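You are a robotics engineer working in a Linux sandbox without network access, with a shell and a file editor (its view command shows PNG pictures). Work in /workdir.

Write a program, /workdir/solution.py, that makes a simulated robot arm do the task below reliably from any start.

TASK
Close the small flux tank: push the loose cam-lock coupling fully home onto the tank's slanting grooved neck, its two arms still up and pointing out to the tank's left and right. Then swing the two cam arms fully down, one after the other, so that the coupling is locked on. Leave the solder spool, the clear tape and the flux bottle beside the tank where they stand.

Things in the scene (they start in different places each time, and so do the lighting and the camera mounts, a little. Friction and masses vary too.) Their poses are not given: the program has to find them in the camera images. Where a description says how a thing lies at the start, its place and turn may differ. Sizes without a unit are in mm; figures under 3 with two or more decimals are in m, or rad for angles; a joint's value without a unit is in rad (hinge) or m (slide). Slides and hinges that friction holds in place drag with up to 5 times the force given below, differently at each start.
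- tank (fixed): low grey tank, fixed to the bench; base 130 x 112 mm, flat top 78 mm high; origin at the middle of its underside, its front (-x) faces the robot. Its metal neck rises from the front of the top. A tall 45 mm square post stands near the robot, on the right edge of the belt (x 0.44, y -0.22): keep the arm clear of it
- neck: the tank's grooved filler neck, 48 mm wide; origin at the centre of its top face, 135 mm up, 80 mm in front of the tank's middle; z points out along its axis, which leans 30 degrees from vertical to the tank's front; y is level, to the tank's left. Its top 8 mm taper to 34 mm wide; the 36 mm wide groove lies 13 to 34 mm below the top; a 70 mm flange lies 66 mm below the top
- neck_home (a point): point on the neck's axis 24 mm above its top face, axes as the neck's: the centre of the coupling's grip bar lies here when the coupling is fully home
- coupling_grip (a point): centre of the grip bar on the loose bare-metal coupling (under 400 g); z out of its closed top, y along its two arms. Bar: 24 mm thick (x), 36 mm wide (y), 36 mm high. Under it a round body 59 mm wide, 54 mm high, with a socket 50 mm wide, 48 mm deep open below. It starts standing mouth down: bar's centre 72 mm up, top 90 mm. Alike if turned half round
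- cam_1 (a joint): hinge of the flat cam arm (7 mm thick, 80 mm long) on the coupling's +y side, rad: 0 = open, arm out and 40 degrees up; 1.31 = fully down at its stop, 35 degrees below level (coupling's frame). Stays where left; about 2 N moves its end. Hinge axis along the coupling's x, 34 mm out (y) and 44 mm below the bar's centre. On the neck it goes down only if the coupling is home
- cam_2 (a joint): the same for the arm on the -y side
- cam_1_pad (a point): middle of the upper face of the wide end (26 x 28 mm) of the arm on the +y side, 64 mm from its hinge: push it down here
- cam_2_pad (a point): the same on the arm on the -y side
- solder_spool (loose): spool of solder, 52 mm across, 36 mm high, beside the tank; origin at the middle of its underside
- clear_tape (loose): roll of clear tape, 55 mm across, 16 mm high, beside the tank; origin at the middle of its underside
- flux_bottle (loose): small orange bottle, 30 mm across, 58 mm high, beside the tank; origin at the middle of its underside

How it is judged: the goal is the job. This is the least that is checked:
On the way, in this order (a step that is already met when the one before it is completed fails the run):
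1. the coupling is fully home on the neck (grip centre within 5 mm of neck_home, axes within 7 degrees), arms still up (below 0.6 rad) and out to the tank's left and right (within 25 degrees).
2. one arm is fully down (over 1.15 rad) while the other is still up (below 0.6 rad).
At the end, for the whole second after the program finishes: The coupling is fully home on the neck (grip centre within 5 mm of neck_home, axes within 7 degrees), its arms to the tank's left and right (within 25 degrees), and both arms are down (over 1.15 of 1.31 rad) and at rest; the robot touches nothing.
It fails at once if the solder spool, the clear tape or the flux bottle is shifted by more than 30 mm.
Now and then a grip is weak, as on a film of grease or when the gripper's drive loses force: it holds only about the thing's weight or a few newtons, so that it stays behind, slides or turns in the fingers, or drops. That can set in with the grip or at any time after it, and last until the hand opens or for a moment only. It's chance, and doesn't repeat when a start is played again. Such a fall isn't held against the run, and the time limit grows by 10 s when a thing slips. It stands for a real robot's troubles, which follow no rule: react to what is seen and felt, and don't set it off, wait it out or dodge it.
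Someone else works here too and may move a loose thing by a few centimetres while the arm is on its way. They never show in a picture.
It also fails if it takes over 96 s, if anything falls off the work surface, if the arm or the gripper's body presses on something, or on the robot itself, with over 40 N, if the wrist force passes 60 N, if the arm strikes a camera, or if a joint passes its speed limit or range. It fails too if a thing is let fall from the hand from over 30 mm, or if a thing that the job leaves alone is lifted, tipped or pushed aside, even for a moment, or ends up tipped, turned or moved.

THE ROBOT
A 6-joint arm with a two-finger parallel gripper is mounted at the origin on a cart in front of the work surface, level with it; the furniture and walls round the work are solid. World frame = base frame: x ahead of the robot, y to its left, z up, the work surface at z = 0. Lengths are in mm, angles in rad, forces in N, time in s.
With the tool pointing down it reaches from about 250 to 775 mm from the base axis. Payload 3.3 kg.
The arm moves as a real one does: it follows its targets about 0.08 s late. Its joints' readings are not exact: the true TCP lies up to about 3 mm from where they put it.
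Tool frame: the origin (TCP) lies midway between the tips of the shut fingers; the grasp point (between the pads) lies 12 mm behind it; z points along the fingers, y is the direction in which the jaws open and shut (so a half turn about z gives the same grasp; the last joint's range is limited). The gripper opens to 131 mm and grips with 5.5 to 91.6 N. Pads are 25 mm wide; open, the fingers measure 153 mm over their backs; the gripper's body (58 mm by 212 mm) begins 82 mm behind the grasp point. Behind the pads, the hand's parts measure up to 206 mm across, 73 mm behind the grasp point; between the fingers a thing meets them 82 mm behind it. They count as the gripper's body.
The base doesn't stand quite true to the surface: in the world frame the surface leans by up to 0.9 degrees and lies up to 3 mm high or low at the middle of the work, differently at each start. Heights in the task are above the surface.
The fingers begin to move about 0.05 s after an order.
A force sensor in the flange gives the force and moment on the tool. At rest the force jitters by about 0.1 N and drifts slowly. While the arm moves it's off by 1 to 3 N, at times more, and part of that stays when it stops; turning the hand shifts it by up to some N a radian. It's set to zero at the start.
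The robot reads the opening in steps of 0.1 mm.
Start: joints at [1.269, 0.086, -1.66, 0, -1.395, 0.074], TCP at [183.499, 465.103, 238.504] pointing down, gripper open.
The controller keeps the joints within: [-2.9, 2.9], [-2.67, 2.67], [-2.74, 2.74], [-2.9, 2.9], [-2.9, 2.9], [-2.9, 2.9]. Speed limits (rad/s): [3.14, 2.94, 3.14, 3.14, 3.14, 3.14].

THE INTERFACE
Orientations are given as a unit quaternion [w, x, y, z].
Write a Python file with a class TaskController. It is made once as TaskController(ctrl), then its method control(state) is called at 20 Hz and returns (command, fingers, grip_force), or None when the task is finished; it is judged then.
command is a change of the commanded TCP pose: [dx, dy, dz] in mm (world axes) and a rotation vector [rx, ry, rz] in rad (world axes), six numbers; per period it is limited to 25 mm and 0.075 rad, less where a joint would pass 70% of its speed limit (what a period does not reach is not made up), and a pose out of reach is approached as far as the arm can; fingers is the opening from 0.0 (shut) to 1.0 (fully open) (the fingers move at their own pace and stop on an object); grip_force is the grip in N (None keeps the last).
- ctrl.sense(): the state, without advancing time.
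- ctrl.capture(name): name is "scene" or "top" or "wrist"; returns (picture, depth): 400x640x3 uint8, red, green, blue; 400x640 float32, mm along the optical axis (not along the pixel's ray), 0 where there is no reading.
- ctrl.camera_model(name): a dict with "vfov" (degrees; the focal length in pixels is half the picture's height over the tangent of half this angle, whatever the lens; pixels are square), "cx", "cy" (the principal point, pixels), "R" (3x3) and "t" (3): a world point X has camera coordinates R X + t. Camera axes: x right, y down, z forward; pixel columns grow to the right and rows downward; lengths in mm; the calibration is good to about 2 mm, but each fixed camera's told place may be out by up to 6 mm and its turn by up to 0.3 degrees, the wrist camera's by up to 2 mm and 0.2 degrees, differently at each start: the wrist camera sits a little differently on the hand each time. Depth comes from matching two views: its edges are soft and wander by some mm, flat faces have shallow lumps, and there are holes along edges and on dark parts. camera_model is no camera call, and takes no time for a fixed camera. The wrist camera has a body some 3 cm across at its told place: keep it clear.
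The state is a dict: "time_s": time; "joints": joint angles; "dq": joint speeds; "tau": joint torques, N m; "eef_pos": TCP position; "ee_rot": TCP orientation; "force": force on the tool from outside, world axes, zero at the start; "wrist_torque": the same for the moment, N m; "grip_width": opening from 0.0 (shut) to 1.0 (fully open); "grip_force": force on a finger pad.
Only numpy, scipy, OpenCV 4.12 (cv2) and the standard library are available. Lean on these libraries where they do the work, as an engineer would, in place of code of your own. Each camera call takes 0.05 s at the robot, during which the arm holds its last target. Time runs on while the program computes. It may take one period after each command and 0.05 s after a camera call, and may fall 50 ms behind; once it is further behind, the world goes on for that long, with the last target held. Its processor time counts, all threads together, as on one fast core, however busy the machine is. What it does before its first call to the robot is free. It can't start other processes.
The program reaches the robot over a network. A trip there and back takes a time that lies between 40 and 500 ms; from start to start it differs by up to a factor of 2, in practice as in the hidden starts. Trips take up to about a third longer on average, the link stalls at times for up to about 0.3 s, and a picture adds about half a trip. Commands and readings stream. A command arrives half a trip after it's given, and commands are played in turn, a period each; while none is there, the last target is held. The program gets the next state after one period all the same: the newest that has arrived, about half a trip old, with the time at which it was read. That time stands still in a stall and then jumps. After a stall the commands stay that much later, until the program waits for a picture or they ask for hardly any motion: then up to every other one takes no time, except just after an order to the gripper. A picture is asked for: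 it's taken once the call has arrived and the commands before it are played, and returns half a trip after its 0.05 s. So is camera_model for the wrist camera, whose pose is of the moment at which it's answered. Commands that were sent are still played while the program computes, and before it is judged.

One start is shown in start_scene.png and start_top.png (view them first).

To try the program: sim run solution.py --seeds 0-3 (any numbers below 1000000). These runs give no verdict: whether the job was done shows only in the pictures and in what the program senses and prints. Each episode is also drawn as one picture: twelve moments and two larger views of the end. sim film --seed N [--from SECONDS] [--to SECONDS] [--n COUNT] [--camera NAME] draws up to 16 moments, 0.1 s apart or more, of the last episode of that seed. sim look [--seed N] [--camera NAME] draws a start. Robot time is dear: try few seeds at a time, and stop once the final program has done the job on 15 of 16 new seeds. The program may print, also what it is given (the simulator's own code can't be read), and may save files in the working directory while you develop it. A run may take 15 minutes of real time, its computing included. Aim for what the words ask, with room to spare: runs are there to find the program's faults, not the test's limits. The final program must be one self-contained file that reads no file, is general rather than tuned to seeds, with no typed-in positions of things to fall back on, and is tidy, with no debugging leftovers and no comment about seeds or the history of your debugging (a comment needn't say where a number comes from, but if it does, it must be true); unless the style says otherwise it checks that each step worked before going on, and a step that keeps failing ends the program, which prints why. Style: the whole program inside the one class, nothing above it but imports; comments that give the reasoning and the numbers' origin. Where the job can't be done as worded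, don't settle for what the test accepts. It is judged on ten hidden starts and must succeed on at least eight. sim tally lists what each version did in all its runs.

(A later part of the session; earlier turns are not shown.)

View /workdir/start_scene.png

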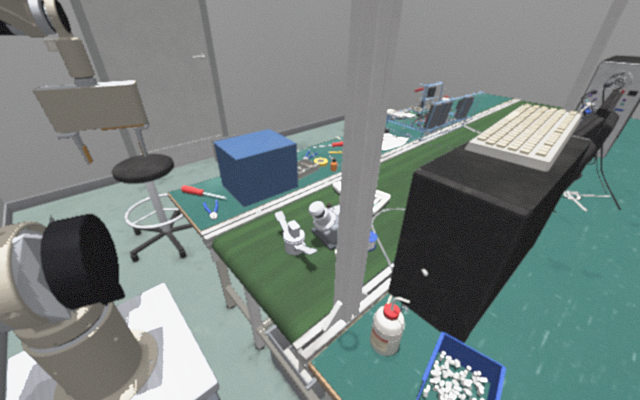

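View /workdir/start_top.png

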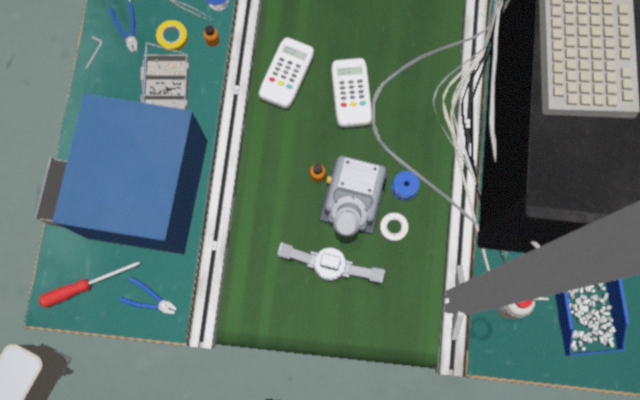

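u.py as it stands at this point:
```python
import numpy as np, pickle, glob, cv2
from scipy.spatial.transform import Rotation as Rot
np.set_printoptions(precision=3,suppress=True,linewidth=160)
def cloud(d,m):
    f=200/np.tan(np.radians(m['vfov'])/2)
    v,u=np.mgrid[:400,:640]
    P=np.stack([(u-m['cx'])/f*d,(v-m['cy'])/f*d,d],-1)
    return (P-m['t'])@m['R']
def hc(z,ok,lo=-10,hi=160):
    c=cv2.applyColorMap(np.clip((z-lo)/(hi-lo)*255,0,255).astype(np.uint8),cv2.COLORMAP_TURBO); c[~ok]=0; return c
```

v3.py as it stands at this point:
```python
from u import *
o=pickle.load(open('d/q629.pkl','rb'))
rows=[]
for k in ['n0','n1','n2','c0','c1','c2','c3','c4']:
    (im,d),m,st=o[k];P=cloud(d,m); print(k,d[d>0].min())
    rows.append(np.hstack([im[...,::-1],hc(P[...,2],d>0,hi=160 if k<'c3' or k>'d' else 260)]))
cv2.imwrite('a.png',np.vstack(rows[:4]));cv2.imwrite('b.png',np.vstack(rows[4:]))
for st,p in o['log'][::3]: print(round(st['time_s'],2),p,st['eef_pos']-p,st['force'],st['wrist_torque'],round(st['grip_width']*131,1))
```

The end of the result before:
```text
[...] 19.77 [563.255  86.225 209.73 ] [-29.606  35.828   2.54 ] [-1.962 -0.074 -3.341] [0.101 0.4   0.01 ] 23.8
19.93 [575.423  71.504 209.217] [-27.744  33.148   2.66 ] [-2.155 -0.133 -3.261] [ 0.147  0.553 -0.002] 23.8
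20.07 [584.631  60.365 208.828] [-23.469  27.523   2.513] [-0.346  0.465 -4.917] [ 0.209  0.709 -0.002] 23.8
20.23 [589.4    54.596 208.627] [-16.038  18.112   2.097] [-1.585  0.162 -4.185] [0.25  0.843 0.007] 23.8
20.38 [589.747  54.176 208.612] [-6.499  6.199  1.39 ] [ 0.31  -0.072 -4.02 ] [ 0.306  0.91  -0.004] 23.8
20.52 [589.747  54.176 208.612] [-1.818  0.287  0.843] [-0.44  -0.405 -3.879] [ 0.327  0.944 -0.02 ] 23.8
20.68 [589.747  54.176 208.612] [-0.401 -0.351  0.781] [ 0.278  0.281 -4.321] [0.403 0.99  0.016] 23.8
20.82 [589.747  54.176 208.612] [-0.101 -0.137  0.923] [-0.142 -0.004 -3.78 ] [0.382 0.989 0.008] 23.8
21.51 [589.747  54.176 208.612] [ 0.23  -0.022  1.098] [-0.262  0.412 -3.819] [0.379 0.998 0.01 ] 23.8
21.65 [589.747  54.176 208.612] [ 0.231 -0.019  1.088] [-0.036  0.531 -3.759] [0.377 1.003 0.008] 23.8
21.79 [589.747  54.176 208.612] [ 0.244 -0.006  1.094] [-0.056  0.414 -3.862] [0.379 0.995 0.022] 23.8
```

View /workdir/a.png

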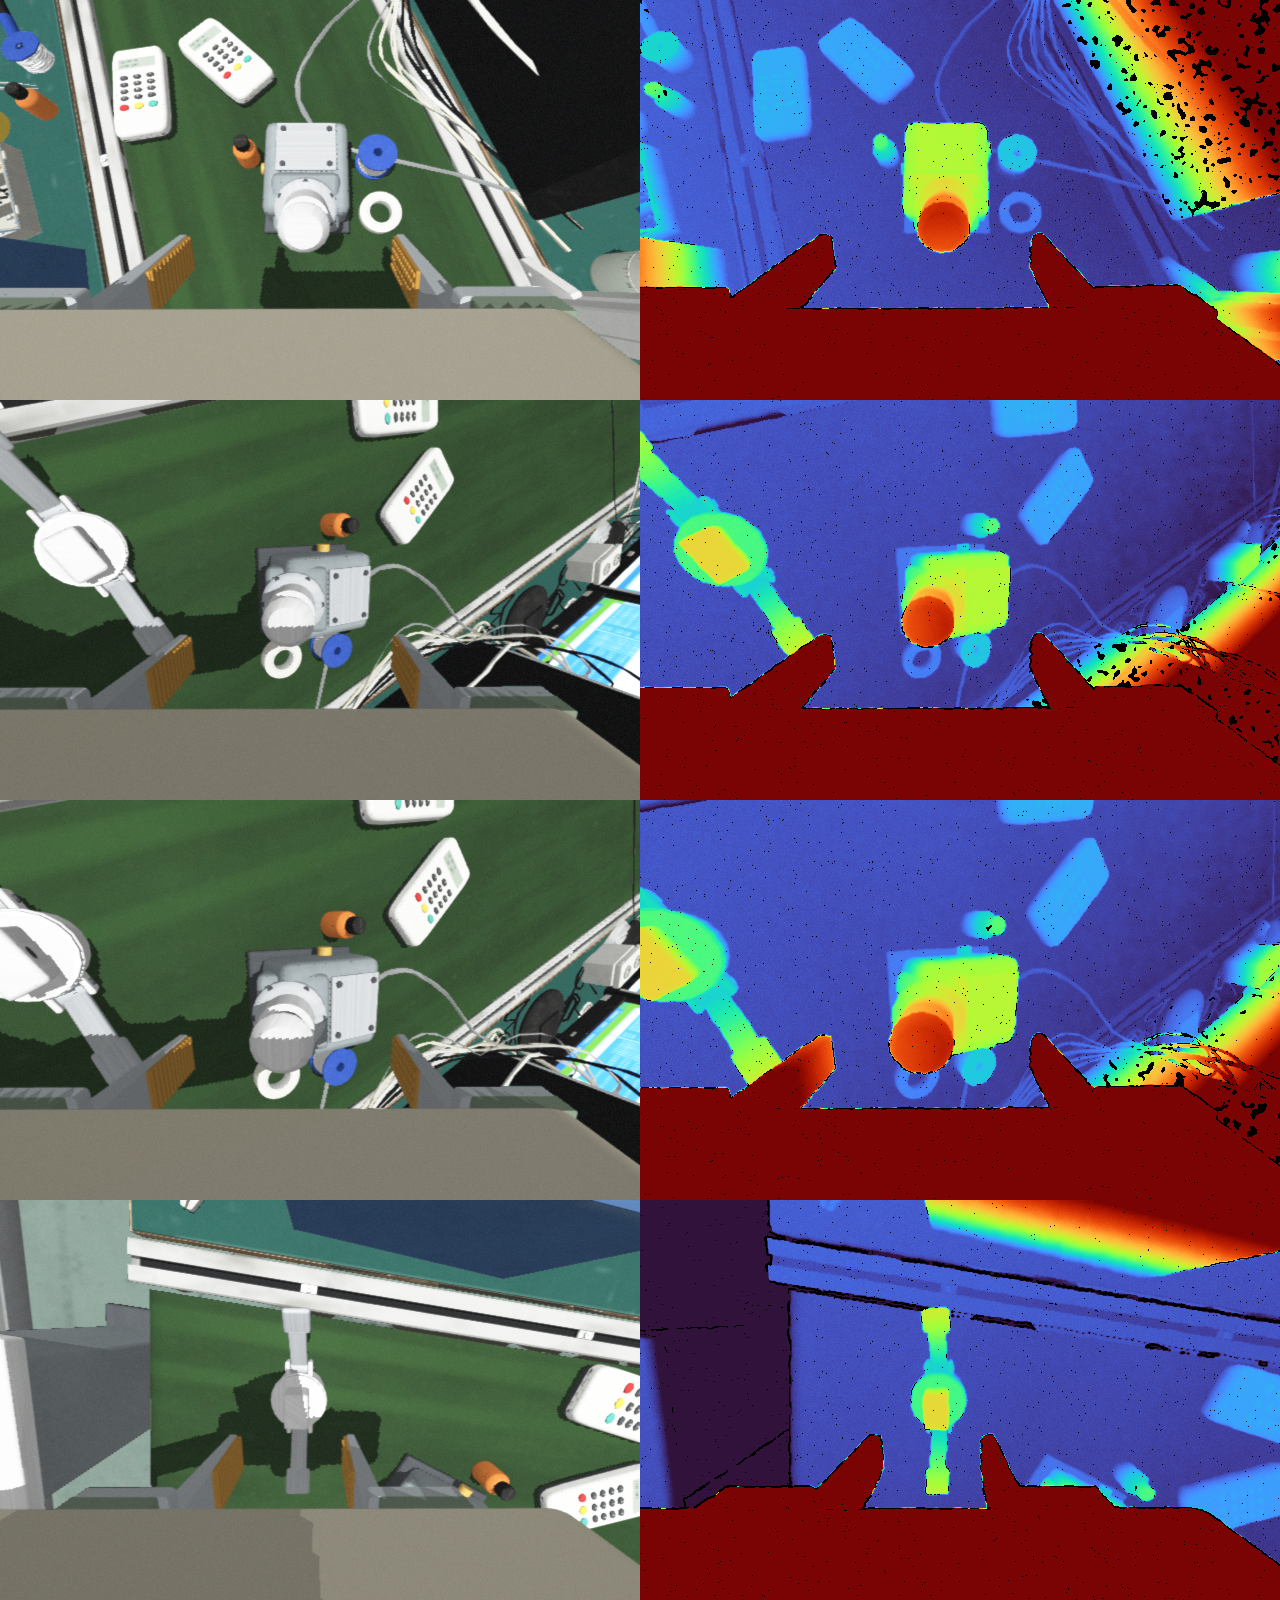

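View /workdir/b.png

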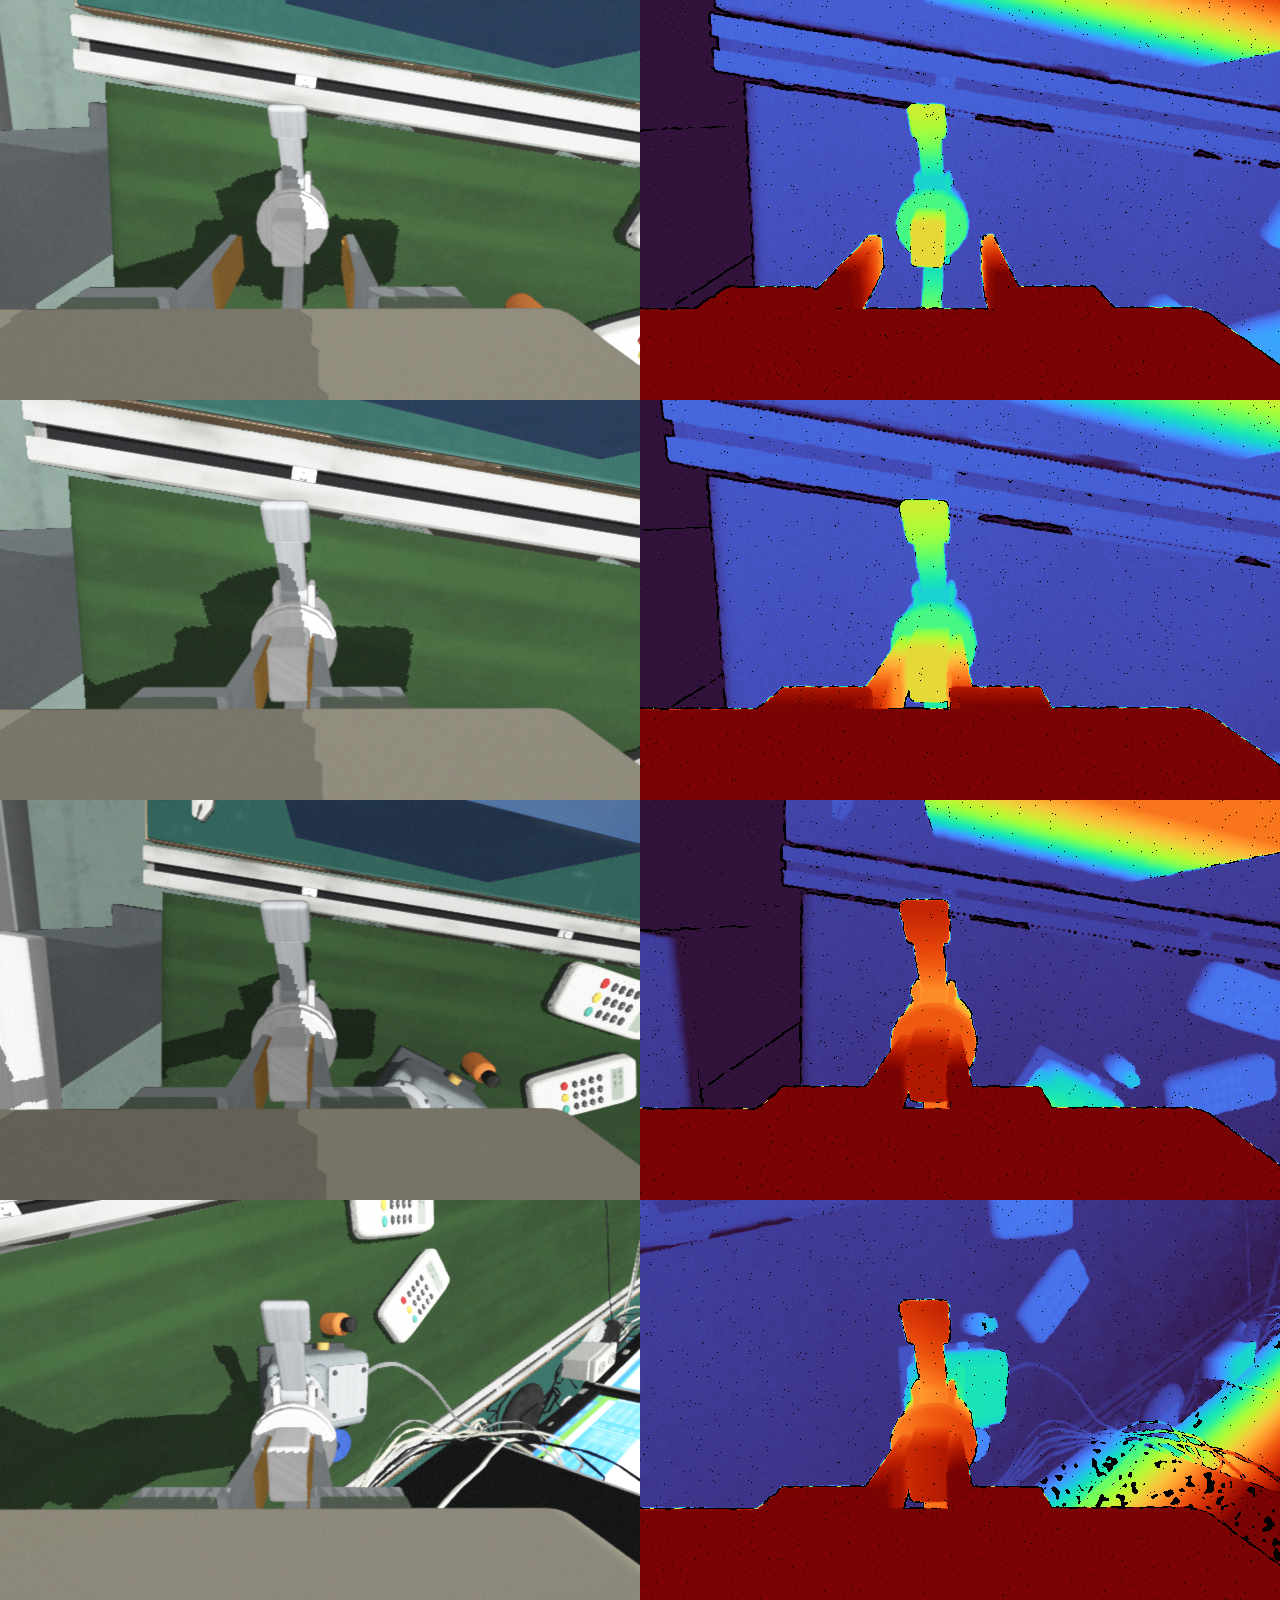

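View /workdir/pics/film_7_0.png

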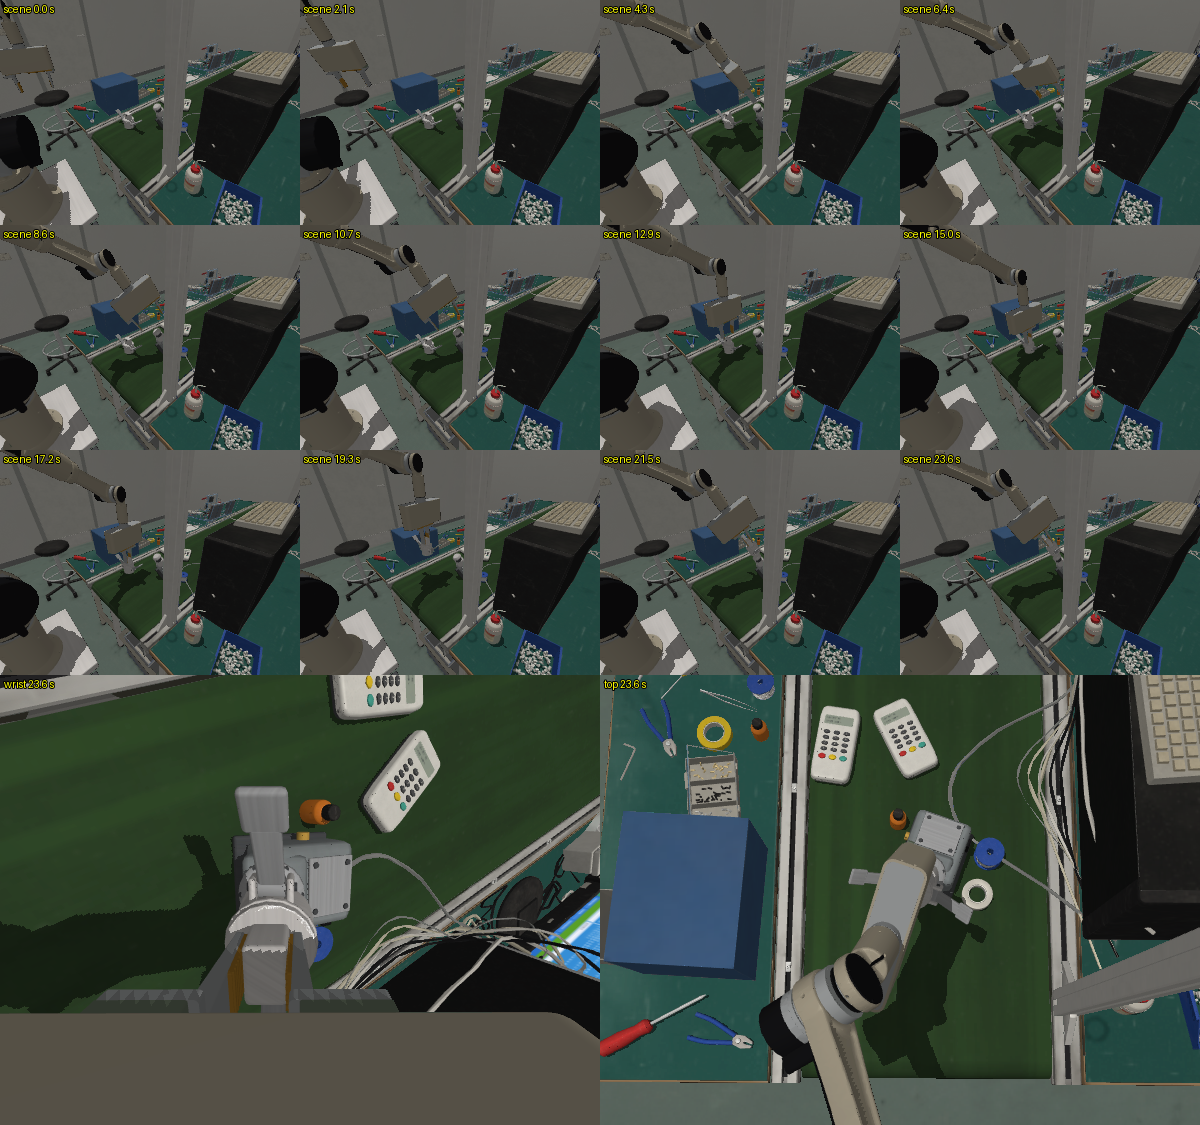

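```bash
cd /workdir; cat >> u.py <<'E'
def plot(Q,i,j,c,rng,s=4,title=''):
    (a,b),(e,f)=rng; im=np.full((int((f-e)*s),int((b-a)*s),3),255,np.uint8)
    for x in range(a//10*10,b,10): cv2.line(im,(int((x-a)*s),0),(int((x-a)*s),9999),(220,)*3 if x else (0,0,0))
    for y in range(e//10*10,f,10): cv2.line(im,(0,int((f-y)*s)),(9999,int((f-y)*s)),(220,)*3 if y else (0,0,0))
    u=((Q[:,i]-a)*s).astype(int);v=((f-Q[:,j])*s).astype(int);ok=(u>=0)&(u<im.shape[1]-1)&(v>=0)&(v<im.shape[0]-1)
    col=hc(c[ok][:,None],np.ones((ok.sum(),1),bool),c[ok].min(),c[ok].max())[:,0]
    for p in (0,1):
        for q in (0,1): im[v[ok]+p,u[ok]+q]=col
    cv2.putText(im,title,(5,15),0,.5,(0,0,0))
    return im
E
cat > v4.py <<'E'
from u import *
o=pickle.load(open('d/q629.pkl','rb'))
N=np.array([629.61022627,39.43946596,135]);ty=-0.354;C=np.array([509.466,151.2965,72]);cy=0.14126
Rn=Rot.from_euler('ZY',[ty,-np.pi/6]); Rc=Rot.from_euler('Z',cy);Rt=Rot.from_euler('Z',ty)
def g(k,R,p):
    (im,d),m,st=o[k];return R.inv().apply(cloud(d,m)[d>0]-p)
rows=[]
for k in ['n0','n1','n2']:
    Q=g(k,Rn,N);T=g(k,Rt,N);r=((-60,60),(-100,20))
    A=Q[abs(Q[:,1])<6];B=Q[abs(Q[:,0])<6];T=T[(T[:,2]>-122)&(T[:,2]<15)]
    rows.append(np.hstack([plot(A,0,2,A[:,1],r),plot(B,1,2,B[:,0],r),plot(T,0,1,T[:,2].clip(-80,-40),((-30,160),(-60,60)))]))
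cv2.imwrite('a.png',np.vstack(rows))
rows=[]
for k in ['c0','c1','c2','n1']:
    Q=g(k,Rc,C);A=Q[abs(Q[:,0])<7];B=Q[(Q[:,2]>-58)&(Q[:,2]<30)]
    rows.append(np.hstack([plot(A,1,2,A[:,0],((-110,110),(-75,35))),plot(B,1,0,B[:,2],((-110,110),(-55,55)))]))
cv2.imwrite('b.png',np.vstack(rows))
rows=[]
for k in ['n1','c0','c3']:
    st=o[k][2];Q=g(k,Rot.from_quat(st['ee_rot'],scalar_first=True),st['eef_pos']);Q=Q[(Q[:,2]<10)]
    rows.append(np.hstack([plot(Q,1,2,Q[:,0],((-120,120),(-110,10))),plot(Q,0,2,Q[:,1],((-60,60),(-110,10)))]))
cv2.imwrite('c.png',np.vstack(rows))
E
python3 v4.py
```

View /workdir/a.png

View /workdir/b.png

View /workdir/c.png

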